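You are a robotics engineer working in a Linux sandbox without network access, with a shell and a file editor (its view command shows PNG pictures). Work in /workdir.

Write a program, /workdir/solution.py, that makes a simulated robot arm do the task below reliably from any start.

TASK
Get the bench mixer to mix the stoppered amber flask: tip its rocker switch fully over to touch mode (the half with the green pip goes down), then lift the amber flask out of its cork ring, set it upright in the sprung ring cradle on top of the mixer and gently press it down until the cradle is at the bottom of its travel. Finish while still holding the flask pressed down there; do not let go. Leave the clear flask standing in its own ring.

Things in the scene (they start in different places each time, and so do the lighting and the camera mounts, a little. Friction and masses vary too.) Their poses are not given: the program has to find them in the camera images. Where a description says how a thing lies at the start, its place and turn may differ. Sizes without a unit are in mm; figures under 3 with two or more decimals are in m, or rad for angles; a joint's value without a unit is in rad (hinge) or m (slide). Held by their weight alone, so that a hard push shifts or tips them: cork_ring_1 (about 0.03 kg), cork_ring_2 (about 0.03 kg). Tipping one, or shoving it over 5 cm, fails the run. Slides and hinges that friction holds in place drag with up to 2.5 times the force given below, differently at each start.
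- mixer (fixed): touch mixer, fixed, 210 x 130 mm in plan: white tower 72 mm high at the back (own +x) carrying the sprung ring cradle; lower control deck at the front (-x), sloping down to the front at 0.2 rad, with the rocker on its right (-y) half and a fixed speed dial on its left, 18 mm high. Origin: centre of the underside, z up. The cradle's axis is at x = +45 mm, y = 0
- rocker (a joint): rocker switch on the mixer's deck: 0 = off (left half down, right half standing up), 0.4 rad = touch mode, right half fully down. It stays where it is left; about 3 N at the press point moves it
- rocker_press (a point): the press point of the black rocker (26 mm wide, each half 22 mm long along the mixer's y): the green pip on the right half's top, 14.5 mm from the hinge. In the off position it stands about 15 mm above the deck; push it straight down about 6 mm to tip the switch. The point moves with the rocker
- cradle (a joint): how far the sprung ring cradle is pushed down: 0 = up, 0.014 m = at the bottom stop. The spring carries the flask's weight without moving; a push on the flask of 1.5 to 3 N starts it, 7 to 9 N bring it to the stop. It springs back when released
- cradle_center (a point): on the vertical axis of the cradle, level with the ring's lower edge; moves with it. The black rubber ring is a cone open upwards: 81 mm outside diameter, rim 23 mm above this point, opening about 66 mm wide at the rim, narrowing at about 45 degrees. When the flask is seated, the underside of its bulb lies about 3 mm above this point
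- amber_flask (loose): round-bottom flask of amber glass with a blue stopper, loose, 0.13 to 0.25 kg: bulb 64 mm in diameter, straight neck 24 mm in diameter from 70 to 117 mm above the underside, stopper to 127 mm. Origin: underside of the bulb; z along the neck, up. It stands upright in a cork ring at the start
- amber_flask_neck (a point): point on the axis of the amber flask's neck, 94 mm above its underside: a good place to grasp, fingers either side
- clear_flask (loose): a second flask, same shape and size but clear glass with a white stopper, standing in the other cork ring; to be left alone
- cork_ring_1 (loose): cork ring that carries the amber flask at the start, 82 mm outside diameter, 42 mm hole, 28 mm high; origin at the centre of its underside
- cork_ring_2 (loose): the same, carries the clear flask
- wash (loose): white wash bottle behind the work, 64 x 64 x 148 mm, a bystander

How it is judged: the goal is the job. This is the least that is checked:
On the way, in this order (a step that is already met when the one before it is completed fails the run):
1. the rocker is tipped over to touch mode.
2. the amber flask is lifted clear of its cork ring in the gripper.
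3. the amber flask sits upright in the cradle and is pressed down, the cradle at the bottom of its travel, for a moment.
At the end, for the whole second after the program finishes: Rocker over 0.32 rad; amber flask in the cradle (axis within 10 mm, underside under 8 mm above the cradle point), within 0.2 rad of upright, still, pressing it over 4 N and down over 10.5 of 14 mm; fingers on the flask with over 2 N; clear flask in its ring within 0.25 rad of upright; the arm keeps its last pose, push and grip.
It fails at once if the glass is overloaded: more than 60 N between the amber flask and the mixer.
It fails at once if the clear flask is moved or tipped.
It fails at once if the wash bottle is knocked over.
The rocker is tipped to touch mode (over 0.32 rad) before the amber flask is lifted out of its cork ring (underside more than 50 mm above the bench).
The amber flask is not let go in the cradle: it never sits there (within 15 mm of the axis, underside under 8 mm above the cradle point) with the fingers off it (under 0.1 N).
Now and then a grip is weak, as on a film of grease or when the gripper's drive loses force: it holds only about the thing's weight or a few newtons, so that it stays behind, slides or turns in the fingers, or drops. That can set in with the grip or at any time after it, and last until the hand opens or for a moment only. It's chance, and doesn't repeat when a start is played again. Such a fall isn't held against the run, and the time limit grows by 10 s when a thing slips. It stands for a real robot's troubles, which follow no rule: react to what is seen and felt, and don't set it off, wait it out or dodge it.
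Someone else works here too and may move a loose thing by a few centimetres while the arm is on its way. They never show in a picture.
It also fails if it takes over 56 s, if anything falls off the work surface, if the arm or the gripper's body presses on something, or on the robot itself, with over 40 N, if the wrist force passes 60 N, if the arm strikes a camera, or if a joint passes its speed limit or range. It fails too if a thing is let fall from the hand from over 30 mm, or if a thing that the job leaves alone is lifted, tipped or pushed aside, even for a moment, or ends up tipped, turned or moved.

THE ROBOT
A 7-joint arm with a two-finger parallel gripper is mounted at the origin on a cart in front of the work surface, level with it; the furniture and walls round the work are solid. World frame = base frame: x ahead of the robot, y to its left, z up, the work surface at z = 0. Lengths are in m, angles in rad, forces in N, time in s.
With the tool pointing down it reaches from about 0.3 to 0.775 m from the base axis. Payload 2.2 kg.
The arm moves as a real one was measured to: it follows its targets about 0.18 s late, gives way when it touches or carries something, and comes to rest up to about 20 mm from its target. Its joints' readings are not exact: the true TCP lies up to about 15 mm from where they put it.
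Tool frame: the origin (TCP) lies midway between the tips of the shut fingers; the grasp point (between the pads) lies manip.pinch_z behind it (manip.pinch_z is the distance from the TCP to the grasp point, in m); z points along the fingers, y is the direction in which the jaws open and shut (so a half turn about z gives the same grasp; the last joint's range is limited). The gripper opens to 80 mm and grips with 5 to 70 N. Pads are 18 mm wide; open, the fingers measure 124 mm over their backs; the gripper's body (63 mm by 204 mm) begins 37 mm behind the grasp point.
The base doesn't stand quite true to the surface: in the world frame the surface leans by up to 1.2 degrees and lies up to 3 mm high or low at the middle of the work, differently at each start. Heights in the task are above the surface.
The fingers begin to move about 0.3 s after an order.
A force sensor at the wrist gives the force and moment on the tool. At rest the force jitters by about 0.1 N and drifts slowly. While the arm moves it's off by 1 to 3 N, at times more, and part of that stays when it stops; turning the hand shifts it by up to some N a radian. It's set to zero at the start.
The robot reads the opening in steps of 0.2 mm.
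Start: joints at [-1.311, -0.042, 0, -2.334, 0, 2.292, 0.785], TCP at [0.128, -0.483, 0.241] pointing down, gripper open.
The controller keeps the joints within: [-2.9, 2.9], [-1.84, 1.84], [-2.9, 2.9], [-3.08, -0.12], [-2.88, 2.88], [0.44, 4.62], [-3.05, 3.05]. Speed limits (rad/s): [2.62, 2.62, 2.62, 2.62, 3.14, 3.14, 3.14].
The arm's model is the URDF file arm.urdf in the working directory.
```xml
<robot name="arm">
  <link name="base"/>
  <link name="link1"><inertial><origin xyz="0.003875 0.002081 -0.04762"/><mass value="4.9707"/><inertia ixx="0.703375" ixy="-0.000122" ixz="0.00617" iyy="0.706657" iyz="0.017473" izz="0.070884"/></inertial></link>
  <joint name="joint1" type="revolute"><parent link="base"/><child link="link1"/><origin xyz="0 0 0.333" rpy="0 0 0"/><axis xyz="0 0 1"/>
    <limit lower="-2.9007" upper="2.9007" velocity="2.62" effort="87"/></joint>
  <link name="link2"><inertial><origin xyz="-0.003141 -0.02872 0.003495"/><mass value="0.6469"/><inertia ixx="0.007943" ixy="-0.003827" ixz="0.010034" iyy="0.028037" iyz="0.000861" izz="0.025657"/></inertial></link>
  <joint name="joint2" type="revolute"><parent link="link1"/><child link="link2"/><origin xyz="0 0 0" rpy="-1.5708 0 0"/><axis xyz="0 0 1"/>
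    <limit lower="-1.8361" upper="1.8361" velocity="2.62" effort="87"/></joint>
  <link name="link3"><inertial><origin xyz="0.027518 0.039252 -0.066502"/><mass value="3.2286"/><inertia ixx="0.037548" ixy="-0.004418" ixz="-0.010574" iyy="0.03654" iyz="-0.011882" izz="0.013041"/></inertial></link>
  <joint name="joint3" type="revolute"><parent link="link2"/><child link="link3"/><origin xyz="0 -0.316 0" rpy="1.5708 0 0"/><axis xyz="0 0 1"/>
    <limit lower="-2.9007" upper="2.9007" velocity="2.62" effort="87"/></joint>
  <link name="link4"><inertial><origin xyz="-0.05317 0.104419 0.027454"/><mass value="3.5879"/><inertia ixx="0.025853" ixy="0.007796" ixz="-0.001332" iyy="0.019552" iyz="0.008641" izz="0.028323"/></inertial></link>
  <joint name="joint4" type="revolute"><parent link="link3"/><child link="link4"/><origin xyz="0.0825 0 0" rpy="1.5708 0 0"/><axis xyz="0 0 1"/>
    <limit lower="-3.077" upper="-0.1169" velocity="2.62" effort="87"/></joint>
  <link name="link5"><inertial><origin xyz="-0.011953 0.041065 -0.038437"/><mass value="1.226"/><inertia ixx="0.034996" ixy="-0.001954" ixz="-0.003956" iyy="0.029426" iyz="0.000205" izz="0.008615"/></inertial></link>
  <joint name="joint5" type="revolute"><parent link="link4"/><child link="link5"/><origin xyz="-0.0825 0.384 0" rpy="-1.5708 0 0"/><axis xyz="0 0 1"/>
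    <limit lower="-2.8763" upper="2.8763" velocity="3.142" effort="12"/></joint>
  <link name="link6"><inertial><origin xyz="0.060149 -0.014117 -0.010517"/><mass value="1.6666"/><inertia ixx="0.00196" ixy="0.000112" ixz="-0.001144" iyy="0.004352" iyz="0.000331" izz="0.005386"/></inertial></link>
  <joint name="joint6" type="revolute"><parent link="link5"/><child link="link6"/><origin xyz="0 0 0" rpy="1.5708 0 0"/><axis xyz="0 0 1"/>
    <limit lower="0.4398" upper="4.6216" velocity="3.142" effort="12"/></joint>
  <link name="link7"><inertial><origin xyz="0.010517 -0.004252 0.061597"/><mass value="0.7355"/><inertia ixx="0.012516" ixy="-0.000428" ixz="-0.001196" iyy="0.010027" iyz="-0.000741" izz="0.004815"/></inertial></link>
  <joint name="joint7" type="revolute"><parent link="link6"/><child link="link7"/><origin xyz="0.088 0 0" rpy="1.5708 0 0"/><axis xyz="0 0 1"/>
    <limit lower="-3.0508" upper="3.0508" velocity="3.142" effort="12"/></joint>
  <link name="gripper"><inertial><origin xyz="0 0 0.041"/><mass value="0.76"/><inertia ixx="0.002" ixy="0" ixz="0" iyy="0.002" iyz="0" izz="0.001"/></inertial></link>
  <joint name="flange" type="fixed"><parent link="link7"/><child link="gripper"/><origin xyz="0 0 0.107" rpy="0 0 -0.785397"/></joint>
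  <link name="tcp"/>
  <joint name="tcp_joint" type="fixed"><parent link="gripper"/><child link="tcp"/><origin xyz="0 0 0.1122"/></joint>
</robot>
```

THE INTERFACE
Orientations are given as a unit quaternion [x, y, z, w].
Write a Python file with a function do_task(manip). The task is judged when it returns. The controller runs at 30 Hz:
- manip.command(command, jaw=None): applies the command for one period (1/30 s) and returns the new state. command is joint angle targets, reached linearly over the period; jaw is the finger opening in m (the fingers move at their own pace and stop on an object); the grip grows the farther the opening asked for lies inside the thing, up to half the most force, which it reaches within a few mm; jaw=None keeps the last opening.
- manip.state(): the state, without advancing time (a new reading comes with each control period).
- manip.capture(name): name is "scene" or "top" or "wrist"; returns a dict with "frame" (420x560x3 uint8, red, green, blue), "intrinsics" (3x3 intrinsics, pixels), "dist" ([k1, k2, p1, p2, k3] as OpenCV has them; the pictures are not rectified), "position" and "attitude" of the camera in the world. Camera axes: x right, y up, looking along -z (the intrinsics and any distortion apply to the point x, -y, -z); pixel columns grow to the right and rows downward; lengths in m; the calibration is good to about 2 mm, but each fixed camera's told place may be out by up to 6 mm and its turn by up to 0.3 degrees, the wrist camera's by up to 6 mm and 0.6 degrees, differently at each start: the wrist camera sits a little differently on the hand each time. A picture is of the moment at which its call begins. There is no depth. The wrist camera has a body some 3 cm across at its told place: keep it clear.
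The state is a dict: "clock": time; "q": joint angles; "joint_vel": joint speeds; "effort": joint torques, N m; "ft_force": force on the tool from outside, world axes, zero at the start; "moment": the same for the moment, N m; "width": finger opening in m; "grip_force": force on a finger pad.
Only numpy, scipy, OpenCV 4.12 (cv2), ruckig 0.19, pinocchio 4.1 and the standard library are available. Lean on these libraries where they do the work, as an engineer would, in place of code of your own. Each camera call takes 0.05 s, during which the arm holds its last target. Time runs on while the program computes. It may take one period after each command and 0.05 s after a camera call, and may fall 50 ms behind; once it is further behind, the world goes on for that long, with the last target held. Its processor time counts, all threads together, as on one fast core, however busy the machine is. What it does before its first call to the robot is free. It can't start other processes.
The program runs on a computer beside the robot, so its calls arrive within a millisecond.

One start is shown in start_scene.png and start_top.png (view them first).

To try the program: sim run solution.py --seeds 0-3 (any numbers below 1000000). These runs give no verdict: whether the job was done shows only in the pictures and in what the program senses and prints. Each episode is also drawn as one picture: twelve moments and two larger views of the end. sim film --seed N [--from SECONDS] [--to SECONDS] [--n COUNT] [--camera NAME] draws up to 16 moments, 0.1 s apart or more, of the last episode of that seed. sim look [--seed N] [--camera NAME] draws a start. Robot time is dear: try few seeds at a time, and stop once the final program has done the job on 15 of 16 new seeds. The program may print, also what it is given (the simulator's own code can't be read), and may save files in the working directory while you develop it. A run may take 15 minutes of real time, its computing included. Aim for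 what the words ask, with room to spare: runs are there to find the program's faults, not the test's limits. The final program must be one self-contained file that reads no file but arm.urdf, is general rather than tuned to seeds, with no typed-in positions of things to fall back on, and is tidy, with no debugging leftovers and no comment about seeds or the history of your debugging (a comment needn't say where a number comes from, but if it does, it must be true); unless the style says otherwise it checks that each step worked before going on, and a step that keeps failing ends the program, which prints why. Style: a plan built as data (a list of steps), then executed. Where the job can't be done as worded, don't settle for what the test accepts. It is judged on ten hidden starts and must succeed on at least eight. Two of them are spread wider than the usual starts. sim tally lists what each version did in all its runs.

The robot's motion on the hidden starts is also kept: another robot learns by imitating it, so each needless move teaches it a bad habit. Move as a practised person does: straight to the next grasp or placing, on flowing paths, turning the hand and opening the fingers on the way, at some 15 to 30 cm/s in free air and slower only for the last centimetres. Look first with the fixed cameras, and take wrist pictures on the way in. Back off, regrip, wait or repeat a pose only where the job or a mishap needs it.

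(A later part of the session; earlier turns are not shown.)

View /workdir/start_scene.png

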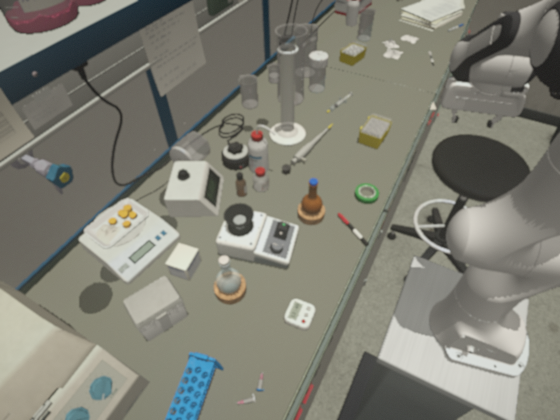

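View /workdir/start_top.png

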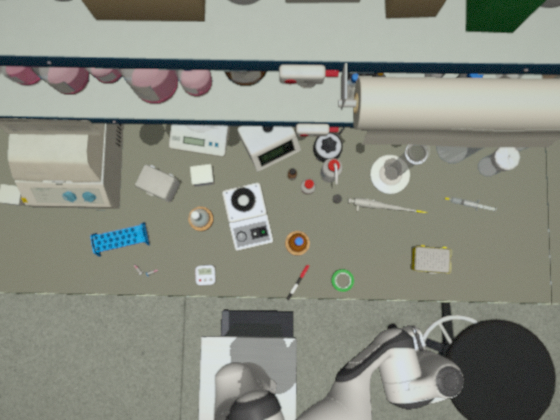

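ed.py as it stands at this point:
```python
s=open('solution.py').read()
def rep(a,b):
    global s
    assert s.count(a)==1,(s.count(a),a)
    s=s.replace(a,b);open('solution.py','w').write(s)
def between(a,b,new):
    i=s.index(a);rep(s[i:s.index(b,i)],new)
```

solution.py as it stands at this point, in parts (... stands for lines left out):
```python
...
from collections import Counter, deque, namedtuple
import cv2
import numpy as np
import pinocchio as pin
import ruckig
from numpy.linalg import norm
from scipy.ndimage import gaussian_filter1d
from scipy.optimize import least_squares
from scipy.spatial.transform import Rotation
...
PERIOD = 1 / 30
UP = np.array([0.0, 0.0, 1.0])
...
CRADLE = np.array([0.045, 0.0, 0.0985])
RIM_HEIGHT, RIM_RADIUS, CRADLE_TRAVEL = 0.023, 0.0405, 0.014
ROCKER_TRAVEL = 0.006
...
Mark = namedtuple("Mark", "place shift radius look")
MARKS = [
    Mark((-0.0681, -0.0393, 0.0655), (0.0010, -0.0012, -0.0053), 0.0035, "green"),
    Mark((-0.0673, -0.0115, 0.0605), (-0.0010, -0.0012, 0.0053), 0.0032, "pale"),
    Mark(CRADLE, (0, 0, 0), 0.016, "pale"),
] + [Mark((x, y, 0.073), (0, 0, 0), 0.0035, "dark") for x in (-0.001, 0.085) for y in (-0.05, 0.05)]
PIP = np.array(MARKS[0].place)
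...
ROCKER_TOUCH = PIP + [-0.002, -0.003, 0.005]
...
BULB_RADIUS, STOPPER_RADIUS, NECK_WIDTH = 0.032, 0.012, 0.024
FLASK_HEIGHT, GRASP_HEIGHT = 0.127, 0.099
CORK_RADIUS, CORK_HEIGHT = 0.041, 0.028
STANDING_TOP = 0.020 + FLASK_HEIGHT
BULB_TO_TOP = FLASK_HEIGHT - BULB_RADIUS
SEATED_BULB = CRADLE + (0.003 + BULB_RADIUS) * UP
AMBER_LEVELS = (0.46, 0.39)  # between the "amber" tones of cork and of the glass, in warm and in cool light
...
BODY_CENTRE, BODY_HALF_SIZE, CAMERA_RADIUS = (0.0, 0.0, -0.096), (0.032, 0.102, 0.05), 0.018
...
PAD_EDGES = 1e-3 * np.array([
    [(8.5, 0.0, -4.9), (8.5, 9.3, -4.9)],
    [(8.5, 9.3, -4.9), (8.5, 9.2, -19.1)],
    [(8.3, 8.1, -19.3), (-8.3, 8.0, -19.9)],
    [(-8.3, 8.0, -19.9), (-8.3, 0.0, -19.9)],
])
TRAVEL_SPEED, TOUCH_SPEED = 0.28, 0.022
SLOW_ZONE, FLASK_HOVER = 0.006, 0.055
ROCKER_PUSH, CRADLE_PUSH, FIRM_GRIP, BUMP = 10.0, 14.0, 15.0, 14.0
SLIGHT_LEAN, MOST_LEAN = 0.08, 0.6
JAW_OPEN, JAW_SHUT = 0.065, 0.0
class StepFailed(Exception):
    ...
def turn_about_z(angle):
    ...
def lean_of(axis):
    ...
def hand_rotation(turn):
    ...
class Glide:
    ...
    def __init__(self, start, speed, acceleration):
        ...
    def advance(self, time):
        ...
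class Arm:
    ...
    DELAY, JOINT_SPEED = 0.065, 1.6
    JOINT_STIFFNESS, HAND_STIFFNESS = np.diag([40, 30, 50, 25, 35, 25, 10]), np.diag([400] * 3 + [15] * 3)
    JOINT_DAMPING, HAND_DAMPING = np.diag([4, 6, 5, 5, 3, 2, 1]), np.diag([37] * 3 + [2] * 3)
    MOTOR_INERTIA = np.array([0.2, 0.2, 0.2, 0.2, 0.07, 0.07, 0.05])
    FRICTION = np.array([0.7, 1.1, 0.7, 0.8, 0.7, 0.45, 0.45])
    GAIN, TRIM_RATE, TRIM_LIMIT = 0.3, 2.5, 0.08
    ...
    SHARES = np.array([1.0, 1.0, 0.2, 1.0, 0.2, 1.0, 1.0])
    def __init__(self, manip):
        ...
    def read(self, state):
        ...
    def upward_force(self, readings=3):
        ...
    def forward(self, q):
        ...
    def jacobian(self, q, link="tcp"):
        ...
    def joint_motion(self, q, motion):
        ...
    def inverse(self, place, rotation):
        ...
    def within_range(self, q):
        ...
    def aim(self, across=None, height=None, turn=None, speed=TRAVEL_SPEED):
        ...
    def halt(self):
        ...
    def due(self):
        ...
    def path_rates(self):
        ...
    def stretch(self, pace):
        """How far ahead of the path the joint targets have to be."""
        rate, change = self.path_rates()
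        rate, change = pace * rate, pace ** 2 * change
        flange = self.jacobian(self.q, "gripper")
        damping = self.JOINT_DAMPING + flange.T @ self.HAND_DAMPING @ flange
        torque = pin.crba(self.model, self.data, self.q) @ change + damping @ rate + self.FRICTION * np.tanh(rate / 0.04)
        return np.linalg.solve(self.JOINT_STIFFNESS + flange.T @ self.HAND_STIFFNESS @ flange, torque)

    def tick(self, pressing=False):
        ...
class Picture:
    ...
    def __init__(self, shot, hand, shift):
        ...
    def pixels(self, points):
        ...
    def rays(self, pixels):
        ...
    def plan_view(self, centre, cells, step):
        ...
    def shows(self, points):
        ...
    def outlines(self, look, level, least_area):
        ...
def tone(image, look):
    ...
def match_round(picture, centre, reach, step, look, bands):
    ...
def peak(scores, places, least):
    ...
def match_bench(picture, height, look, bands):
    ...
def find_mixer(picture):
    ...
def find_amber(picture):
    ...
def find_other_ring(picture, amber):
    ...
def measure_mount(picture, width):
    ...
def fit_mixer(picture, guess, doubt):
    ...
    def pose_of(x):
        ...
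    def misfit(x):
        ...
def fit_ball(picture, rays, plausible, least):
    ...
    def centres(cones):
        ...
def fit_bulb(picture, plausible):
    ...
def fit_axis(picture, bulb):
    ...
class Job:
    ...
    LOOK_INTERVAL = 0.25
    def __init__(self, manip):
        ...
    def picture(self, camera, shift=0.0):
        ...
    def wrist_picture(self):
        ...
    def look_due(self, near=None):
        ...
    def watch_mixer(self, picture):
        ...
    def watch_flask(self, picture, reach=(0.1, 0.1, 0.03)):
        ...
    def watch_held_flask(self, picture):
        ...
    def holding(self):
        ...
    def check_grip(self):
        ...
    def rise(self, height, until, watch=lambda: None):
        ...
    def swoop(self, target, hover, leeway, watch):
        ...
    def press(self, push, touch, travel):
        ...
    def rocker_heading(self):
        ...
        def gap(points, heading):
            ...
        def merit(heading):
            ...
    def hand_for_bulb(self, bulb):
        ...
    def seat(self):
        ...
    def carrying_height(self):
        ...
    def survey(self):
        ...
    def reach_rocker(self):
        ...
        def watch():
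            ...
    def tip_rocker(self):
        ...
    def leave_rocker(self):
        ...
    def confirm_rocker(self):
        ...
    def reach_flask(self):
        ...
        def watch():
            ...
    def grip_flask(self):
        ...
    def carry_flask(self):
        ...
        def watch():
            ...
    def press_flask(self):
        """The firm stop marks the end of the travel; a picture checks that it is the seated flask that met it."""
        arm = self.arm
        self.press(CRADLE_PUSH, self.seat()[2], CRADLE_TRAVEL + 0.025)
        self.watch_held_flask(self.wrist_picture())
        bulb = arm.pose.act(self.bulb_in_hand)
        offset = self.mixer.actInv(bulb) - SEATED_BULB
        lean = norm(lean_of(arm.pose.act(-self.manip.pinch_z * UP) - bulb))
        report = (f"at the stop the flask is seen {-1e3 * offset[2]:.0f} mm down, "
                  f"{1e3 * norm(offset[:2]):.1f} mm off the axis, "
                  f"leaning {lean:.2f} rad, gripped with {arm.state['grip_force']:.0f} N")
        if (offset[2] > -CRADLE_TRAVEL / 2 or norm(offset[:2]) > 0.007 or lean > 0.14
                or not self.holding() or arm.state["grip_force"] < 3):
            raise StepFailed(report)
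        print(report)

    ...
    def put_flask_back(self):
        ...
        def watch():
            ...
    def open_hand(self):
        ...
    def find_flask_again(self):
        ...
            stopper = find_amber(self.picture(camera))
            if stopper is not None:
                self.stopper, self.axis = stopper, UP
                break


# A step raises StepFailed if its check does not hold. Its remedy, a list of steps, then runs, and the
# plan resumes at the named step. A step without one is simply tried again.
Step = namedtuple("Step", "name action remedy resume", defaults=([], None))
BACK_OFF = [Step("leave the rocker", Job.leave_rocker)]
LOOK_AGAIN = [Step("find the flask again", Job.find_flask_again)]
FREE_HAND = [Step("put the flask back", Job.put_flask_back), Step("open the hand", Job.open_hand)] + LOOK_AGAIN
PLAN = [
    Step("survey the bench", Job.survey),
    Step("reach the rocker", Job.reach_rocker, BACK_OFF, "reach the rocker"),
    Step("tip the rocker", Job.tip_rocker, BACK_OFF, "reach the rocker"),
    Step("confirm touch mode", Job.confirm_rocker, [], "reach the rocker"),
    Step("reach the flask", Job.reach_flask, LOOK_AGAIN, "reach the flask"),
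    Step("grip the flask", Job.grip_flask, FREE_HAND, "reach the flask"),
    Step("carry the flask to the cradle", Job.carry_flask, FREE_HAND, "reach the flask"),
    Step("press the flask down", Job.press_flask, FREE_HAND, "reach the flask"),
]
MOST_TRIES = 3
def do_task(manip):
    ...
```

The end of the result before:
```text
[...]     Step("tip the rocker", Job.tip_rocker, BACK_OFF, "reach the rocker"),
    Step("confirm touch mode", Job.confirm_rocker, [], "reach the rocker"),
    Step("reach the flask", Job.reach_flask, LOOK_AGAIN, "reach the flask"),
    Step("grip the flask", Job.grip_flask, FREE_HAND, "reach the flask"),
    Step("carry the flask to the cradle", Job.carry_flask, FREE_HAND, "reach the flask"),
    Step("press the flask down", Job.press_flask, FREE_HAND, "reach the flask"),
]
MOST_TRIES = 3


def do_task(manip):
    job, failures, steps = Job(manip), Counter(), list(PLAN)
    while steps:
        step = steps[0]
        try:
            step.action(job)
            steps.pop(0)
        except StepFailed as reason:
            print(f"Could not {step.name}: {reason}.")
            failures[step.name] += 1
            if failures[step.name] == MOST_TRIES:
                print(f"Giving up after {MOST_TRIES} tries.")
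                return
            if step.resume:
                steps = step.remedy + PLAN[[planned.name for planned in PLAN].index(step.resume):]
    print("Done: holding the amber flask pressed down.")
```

```bash
cd /workdir; python3 - <<'E'
from ed import *
rep('CRADLE_TRAVEL + 0.025)','CRADLE_TRAVEL + 0.04)')
rep('''        torque = pin.crba(self.model, self.data, self.q) @ change +''','''        inertia = pin.crba(self.model, self.data, self.q)
        torque = inertia @ change +''')
rep('A step without one is simply tried again.','A step that names none is simply tried again.')
import solution as S,numpy as np
r=np.random.default_rng(0);bad=0;n=0;jump=0
for k in range(1200):
    d=1+k%3;g=S.Glide(np.zeros(d),.28,.6)
    for i in range(300):
        u=r.random()
        if u<.01 or i==0: g.goal=r.normal(0,.2,d)*(r.random(d)>.3)
        elif u<.1: g.goal=g.goal+r.normal(0,10**r.uniform(-5,-2),d)
        n+=1;o=g.now
        try: g.advance(r.choice([1/30,1/30,1/12]));jump=max(jump,np.linalg.norm(g.now-o))
        except Exception as e: bad+=1
print(n,bad,jump)
E
```

```text
360000 0 0.02604269490200083
```

```bash
cd /workdir; sim run solution.py --seeds 500-507
```

```text
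seed 500: ran (13.82 s, 0.05 s of it while the program computed)
  peaks (forces smoothed over 0.04 s; joint_speed as a share of its limit): {'wrist_N': 16.38, 'joint_speed': 0.29}
  printed:
    at the stop the flask is seen 12 mm down, 0.6 mm off the axis, leaning 0.02 rad, gripped with 35 N
    Done: holding the amber flask pressed down.
seed 501: ran (14.74 s, 0.11 s of it while the program computed)
  peaks (forces smoothed over 0.04 s; joint_speed as a share of its limit): {'wrist_N': 14.94, 'joint_speed': 0.28}
  printed:
    at the stop the flask is seen 14 mm down, 1.5 mm off the axis, leaning 0.01 rad, gripped with 35 N
    Done: holding the amber flask pressed down.
seed 502: ran (14.83 s, 0.12 s of it while the program computed)
  peaks (forces smoothed over 0.04 s; joint_speed as a share of its limit): {'wrist_N': 14.75, 'joint_speed': 0.26}
  printed:
    at the stop the flask is seen 14 mm down, 1.5 mm off the axis, leaning 0.02 rad, gripped with 35 N
    Done: holding the amber flask pressed down.
seed 503: ran (13.85 s, 0.1 s of it while the program computed)
  peaks (forces smoothed over 0.04 s; joint_speed as a share of its limit): {'wrist_N': 16.46, 'joint_speed': 0.32}
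  printed:
    at the stop the flask is seen 12 mm down, 1.1 mm off the axis, leaning 0.04 rad, gripped with 35 N
    Done: holding the amber flask pressed down.
seed 504: ran (13.97 s, 0.11 s of it while the program computed)
  peaks (forces smoothed over 0.04 s; joint_speed as a share of its limit): {'wrist_N': 15.87, 'joint_speed': 0.28}
  printed:
    at the stop the flask is seen 12 mm down, 0.4 mm off the axis, leaning 0.01 rad, gripped with 35 N
    Done: holding the amber flask pressed down.
seed 505: ran (13.93 s)
  peaks (forces smoothed over 0.04 s; joint_speed as a share of its limit): {'wrist_N': 15.23, 'joint_speed': 0.29}
  printed:
    at the stop the flask is seen 13 mm down, 1.3 mm off the axis, leaning 0.03 rad, gripped with 35 N
    Done: holding the amber flask pressed down.
seed 506: ran (16.98 s, 0.05 s of it while the program computed)
  peaks (forces smoothed over 0.04 s; joint_speed as a share of its limit): {'wrist_N': 15.86, 'joint_speed': 0.29}
  printed:
    Could not carry the flask to the cradle: the flask is not between the fingers.
    at the stop the flask is seen 13 mm down, 0.7 mm off the axis, leaning 0.01 rad, gripped with 35 N
    Done: holding the amber flask pressed down.
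seed 507: ran (14.25 s)
  peaks (forces smoothed over 0.04 s; joint_speed as a share of its limit): {'wrist_N': 15.13, 'joint_speed': 0.32}
  printed:
    at the stop the flask is seen 13 mm down, 0.9 mm off the axis, leaning 0.01 rad, gripped with 35 N
    Done: holding the amber flask pressed down.
seed 500 drawn, picture: /workdir/pics/film_45_500.png
seed 501 drawn, picture: /workdir/pics/film_45_501.png
seed 502 drawn, picture: /workdir/pics/film_45_502.png
seed 503 drawn, picture: /workdir/pics/film_45_503.png
seed 504 drawn, picture: /workdir/pics/film_45_504.png
seed 505 drawn, picture: /workdir/pics/film_45_505.png
seed 506 drawn, picture: /workdir/pics/film_45_506.png
seed 507 drawn, picture: /workdir/pics/film_45_507.png
8 run
```

```bash
cd /workdir; sim run solution.py --seeds 508-515; f=$(sim film --seed 506 --from 7.5 --to 13 --n 16 --camera wrist | grep -o '/work.*png'); cp $f d/w1.png; python3 -c "
import cv2,glob,numpy as np
O=[]
for s in range(500,516):
    a=cv2.imread(glob.glob('pics/film_*_%d.png'%s)[0] if s!=506 else 'pics/film_45_506.png')
    c=lambda x:cv2.resize(x[60:200,90:230],(280,280),interpolation=cv2.INTER_CUBIC)
    O.append(cv2.putText(np.hstack([c(a[:225,:300]),c(a[450:675,900:]),cv2.resize(a[675:,:600],(373,280))]),str(s),(5,22),0,.8,(0,0,255),2))
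cv2.imwrite('d/w.png',np.vstack([np.hstack(O[i:i+2]) for i in range(0,8,2)]));cv2.imwrite('d/w2.png',np.vstack([np.hstack(O[i:i+2]) for i in range(8,16,2)]))"; sim tally | tail -25
```

View /workdir/d/w.png

View /workdir/d/w2.png

View /workdir/d/w1.png

```text
seed 508: ran (13.75 s, 0.05 s of it while the program computed)
  peaks (forces smoothed over 0.04 s; joint_speed as a share of its limit): {'wrist_N': 16.37, 'joint_speed': 0.31}
  printed:
    at the stop the flask is seen 12 mm down, 1.4 mm off the axis, leaning 0.02 rad, gripped with 35 N
    Done: holding the amber flask pressed down.
seed 509: ran (14.73 s, 0.1 s of it while the program computed)
  peaks (forces smoothed over 0.04 s; joint_speed as a share of its limit): {'wrist_N': 15.05, 'joint_speed': 0.29}
  printed:
    at the stop the flask is seen 14 mm down, 1.3 mm off the axis, leaning 0.03 rad, gripped with 35 N
    Done: holding the amber flask pressed down.
seed 510: ran (14.13 s, 0.12 s of it while the program computed)
  peaks (forces smoothed over 0.04 s; joint_speed as a share of its limit): {'wrist_N': 15.64, 'joint_speed': 0.31}
  printed:
    at the stop the flask is seen 12 mm down, 0.1 mm off the axis, leaning 0.01 rad, gripped with 35 N
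    Done: holding the amber flask pressed down.
seed 511: ran (13.93 s, 0.05 s of it while the program computed)
  peaks (forces smoothed over 0.04 s; joint_speed as a share of its limit): {'wrist_N': 15.54, 'joint_speed': 0.28}
  printed:
    at the stop the flask is seen 11 mm down, 0.9 mm off the axis, leaning 0.05 rad, gripped with 35 N
    Done: holding the amber flask pressed down.
seed 512: ran (13.05 s, 0.1 s of it while the program computed)
  peaks (forces smoothed over 0.04 s; joint_speed as a share of its limit): {'wrist_N': 16.44, 'joint_speed': 0.28}
  printed:
    at the stop the flask is seen 11 mm down, 2.4 mm off the axis, leaning 0.03 rad, gripped with 35 N
    Done: holding the amber flask pressed down.
seed 513: ran (14.08 s, 0.05 s of it while the program computed)
  peaks (forces smoothed over 0.04 s; joint_speed as a share of its limit): {'wrist_N': 15.93, 'joint_speed': 0.29}
  printed:
    at the stop the flask is seen 13 mm down, 0.7 mm off the axis, leaning 0.01 rad, gripped with 35 N
    Done: holding the amber flask pressed down.
seed 514: ran (14.04 s, 0.06 s of it while the program computed)
  peaks (forces smoothed over 0.04 s; joint_speed as a share of its limit): {'wrist_N': 15.89, 'joint_speed': 0.3}
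  printed:
    at the stop the flask is seen 12 mm down, 0.6 mm off the axis, leaning 0.02 rad, gripped with 35 N
    Done: holding the amber flask pressed down.
seed 515: ran (14.32 s, 0.05 s of it while the program computed)
  peaks (forces smoothed over 0.04 s; joint_speed as a share of its limit): {'wrist_N': 16.49, 'joint_speed': 0.32}
  printed:
    at the stop the flask is seen 14 mm down, 1.1 mm off the axis, leaning 0.01 rad, gripped with 35 N
    Done: holding the amber flask pressed down.
seed 508 drawn, picture: /workdir/pics/film_53_508.png
seed 509 drawn, picture: /workdir/pics/film_53_509.png
seed 510 drawn, picture: /workdir/pics/film_53_510.png
seed 511 drawn, picture: /workdir/pics/film_53_511.png
seed 512 drawn, picture: /workdir/pics/film_53_512.png
seed 513 drawn, picture: /workdir/pics/film_53_513.png
seed 514 drawn, picture: /workdir/pics/film_53_514.png
seed 515 drawn, picture: /workdir/pics/film_53_515.png
8 run
versions 1-4: 9 runs
version 5, dev.py: 1 runs, on seeds 6; peak wrist force 20 N, highest fall 0 mm, largest shift of a thing to be left alone 0 mm
version 6, dev.py: 4 runs, on seeds 7-10; peak wrist force 14 N, highest fall 0 mm, largest shift of a thing to be left alone 0 mm
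version 7, dev.py: 12 runs, on seeds 11-22; peak wrist force 34 N, highest fall 0 mm, largest shift of a thing to be left alone 40 mm
version 8, dev.py: 4 runs, on seeds 9,15-16,20; peak wrist force 16 N, highest fall 0 mm, largest shift of a thing to be left alone 0 mm
version 9, inj.py: 1 runs, on seeds 23; peak wrist force 16 N, highest fall 0 mm, largest shift of a thing to be left alone 0 mm
version 10, inj.py: 1 runs, on seeds 24; peak wrist force 15 N, highest fall 22 mm, largest shift of a thing to be left alone 2 mm
version 11, inj.py: 1 runs, on seeds 25; peak wrist force 16 N, highest fall 0 mm, largest shift of a thing to be left alone 1 mm
version 12, inj.py: 1 runs, on seeds 26; peak wrist force 15 N, highest fall 0 mm, largest shift of a thing to be left alone 0 mm
version 13, inj.py: 1 runs, on seeds 27; peak wrist force 10 N, highest fall 76 mm, largest shift of a thing to be left alone 27 mm
version 14, inj.py: 1 runs, on seeds 28; peak wrist force 16 N, highest fall 0 mm, largest shift of a thing to be left alone 1 mm
version 15, inj.py: 1 runs, on seeds 29; peak wrist force 15 N, highest fall 0 mm, largest shift of a thing to be left alone 0 mm
version 16, solution.py as it stands: 16 runs, on seeds 500-515; peak wrist force 16 N, highest fall 0 mm, largest shift of a thing to be left alone 1 mm
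```

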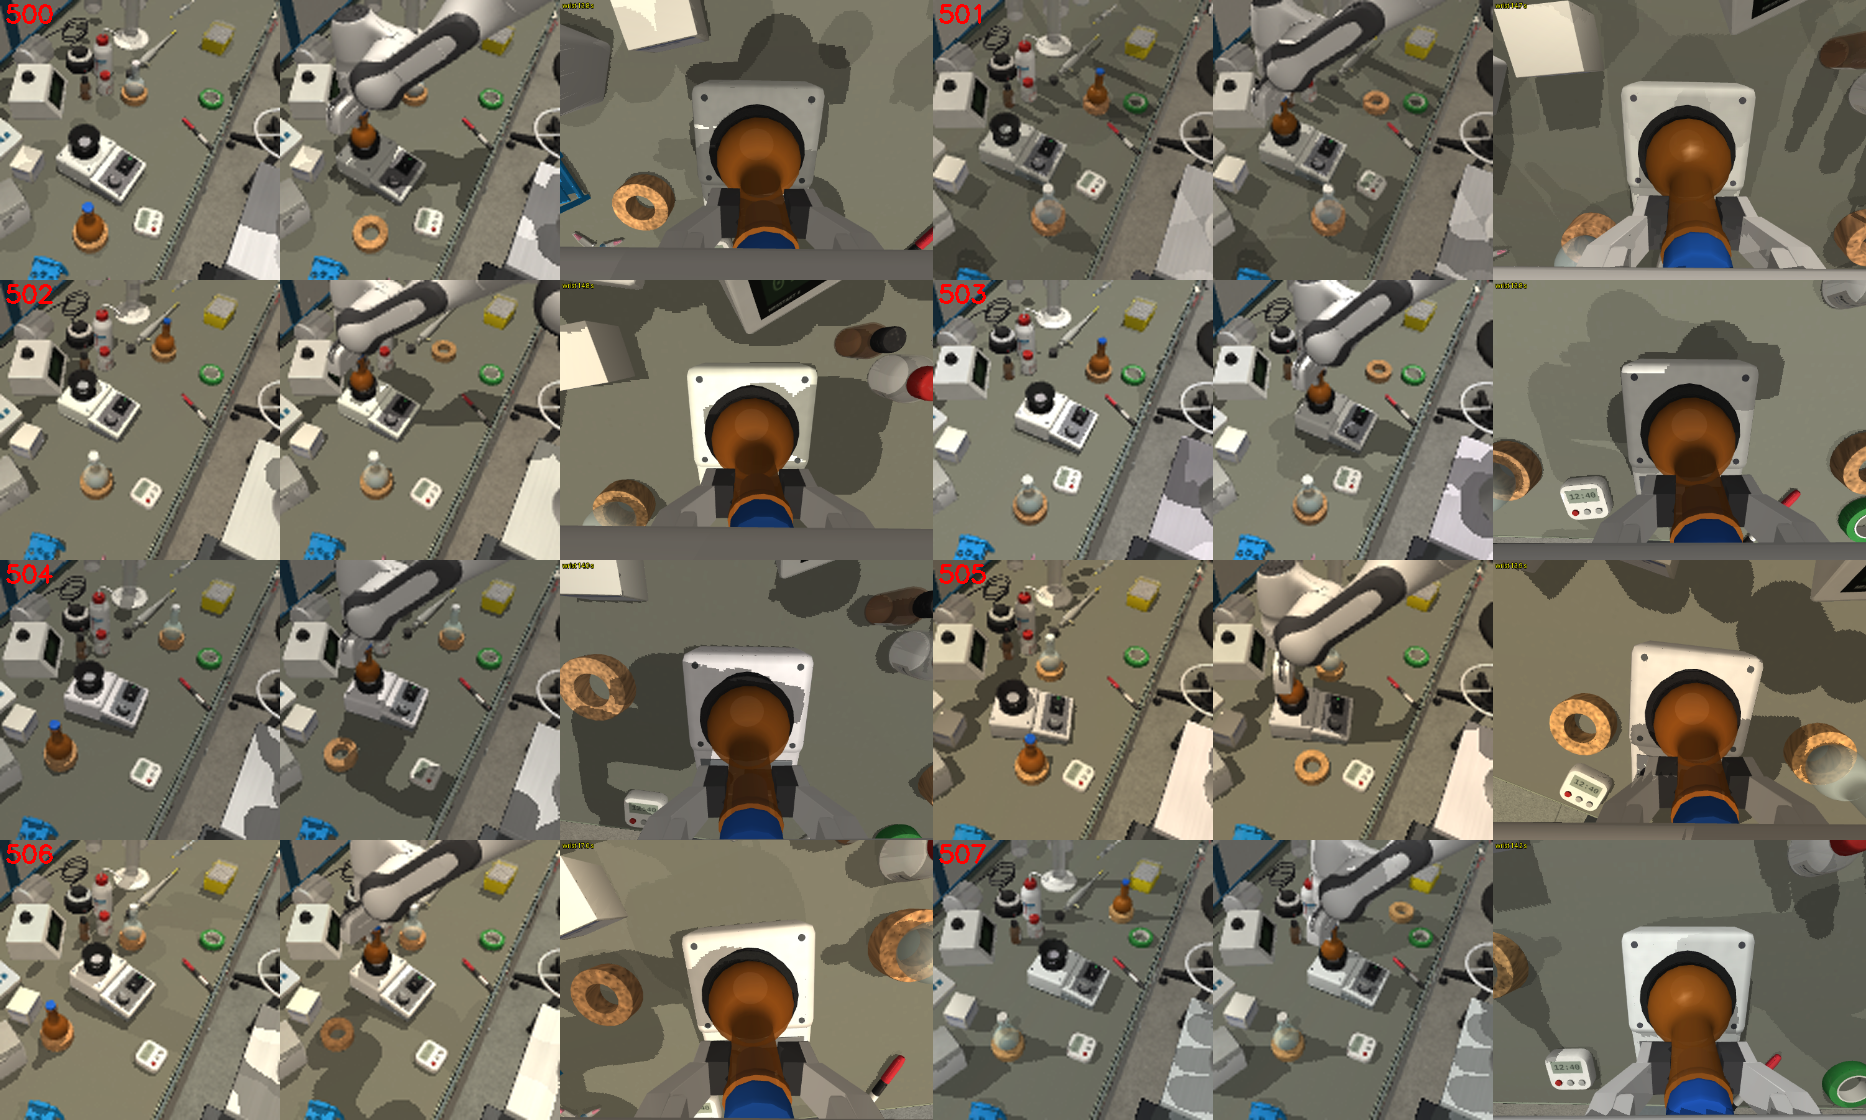

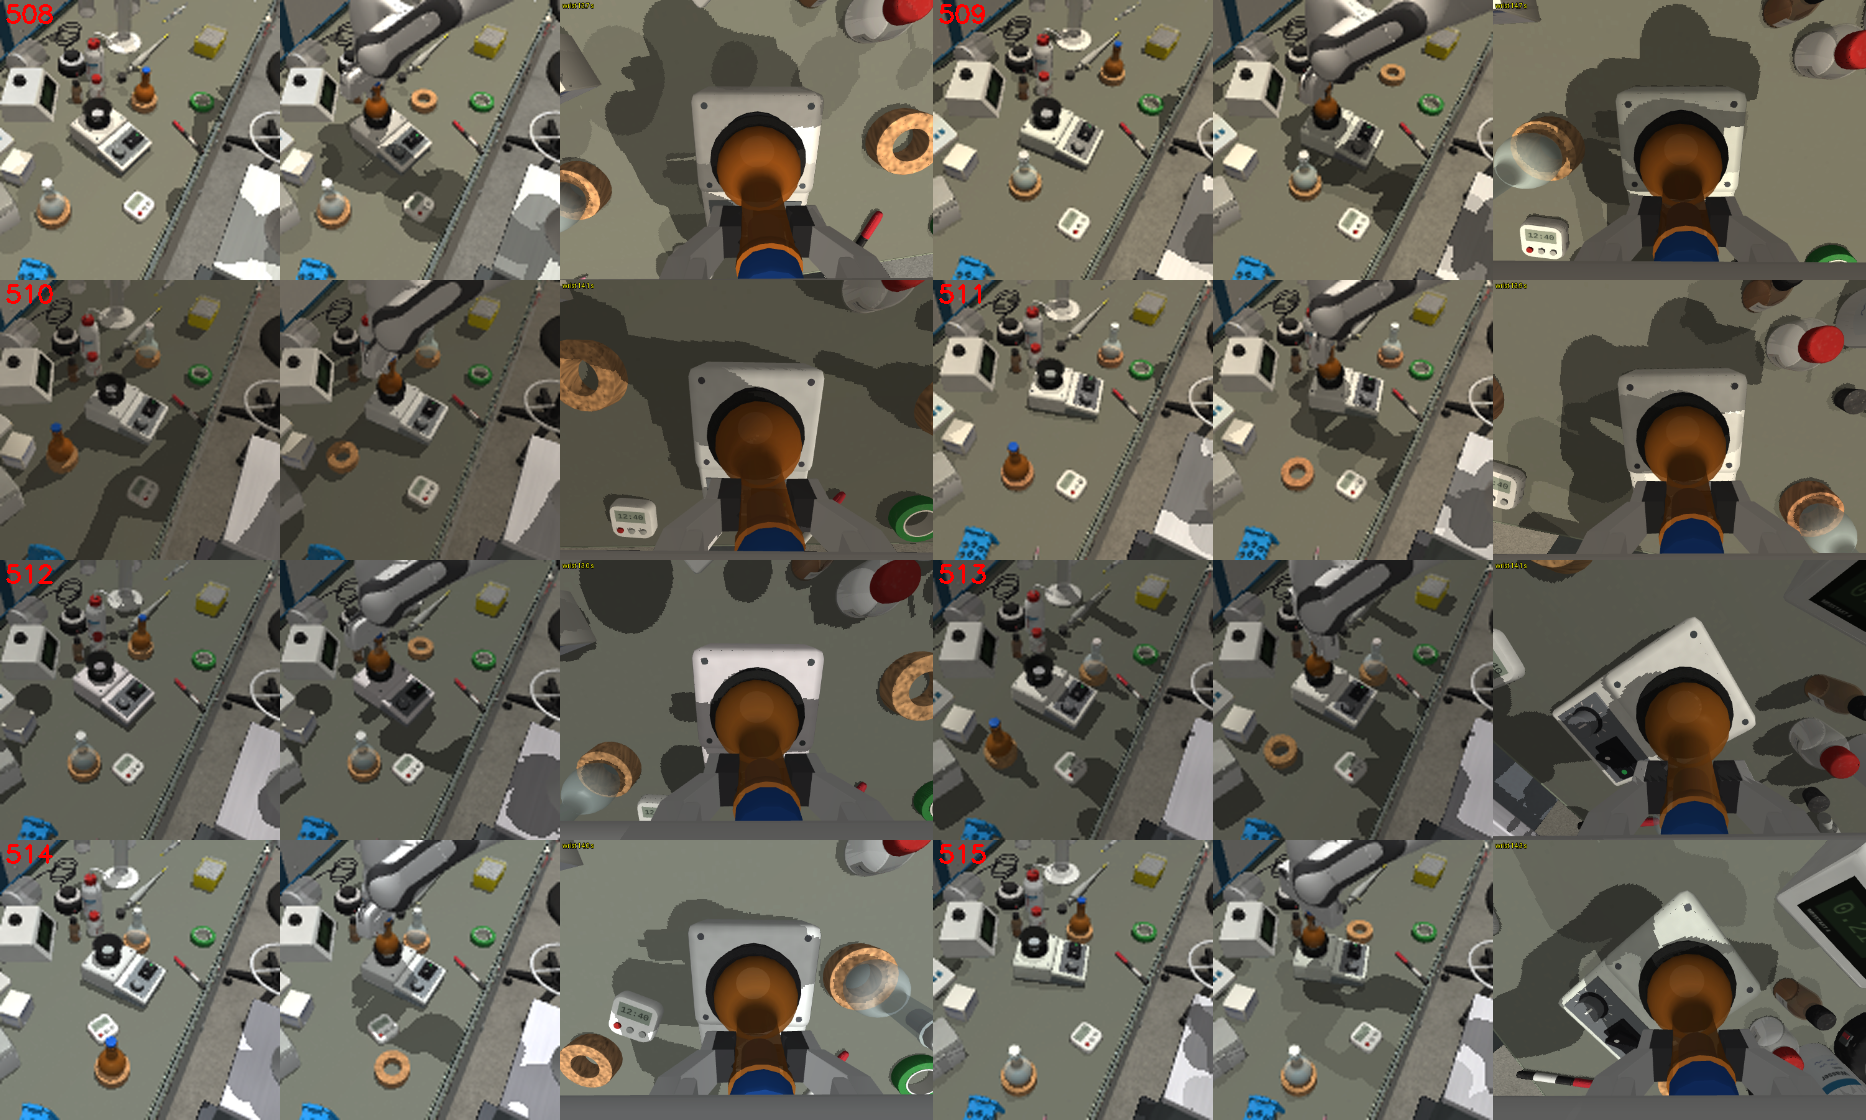

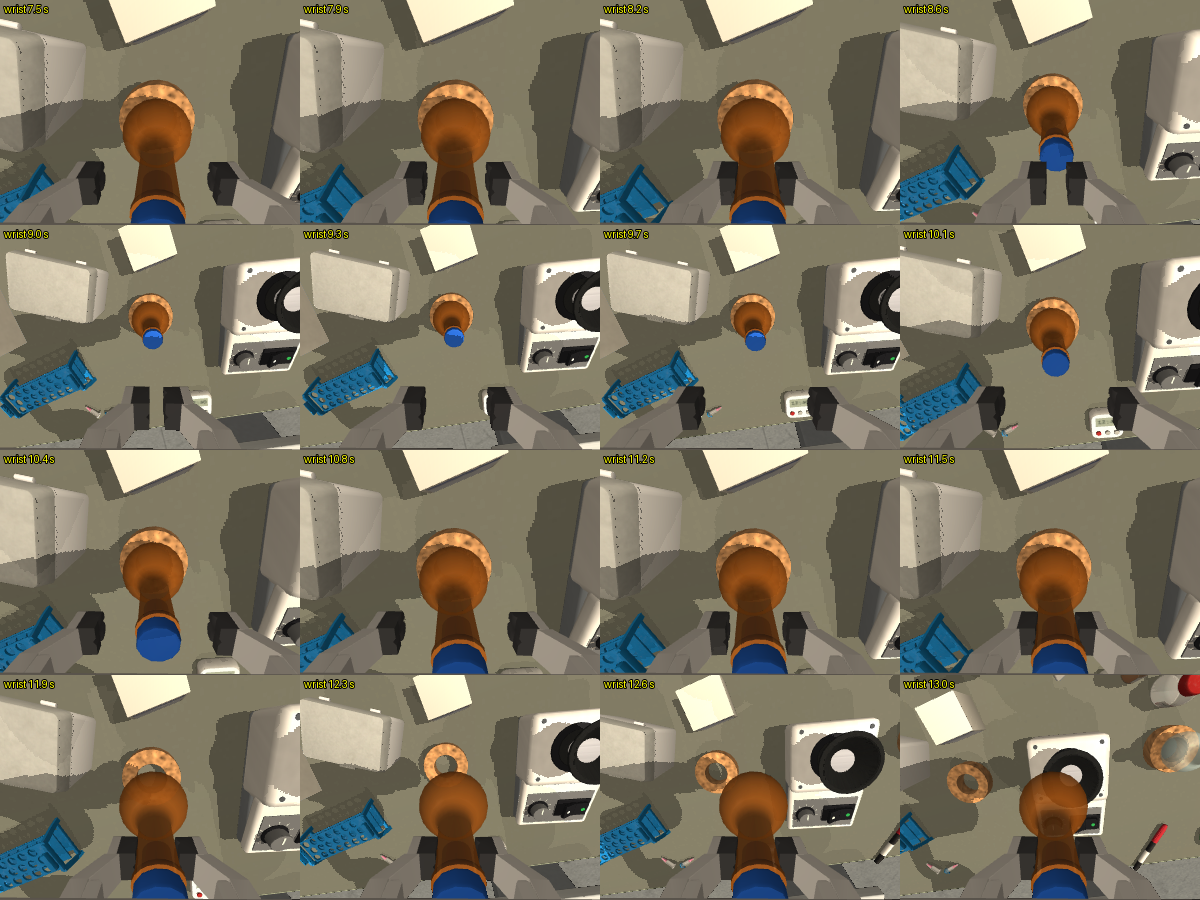

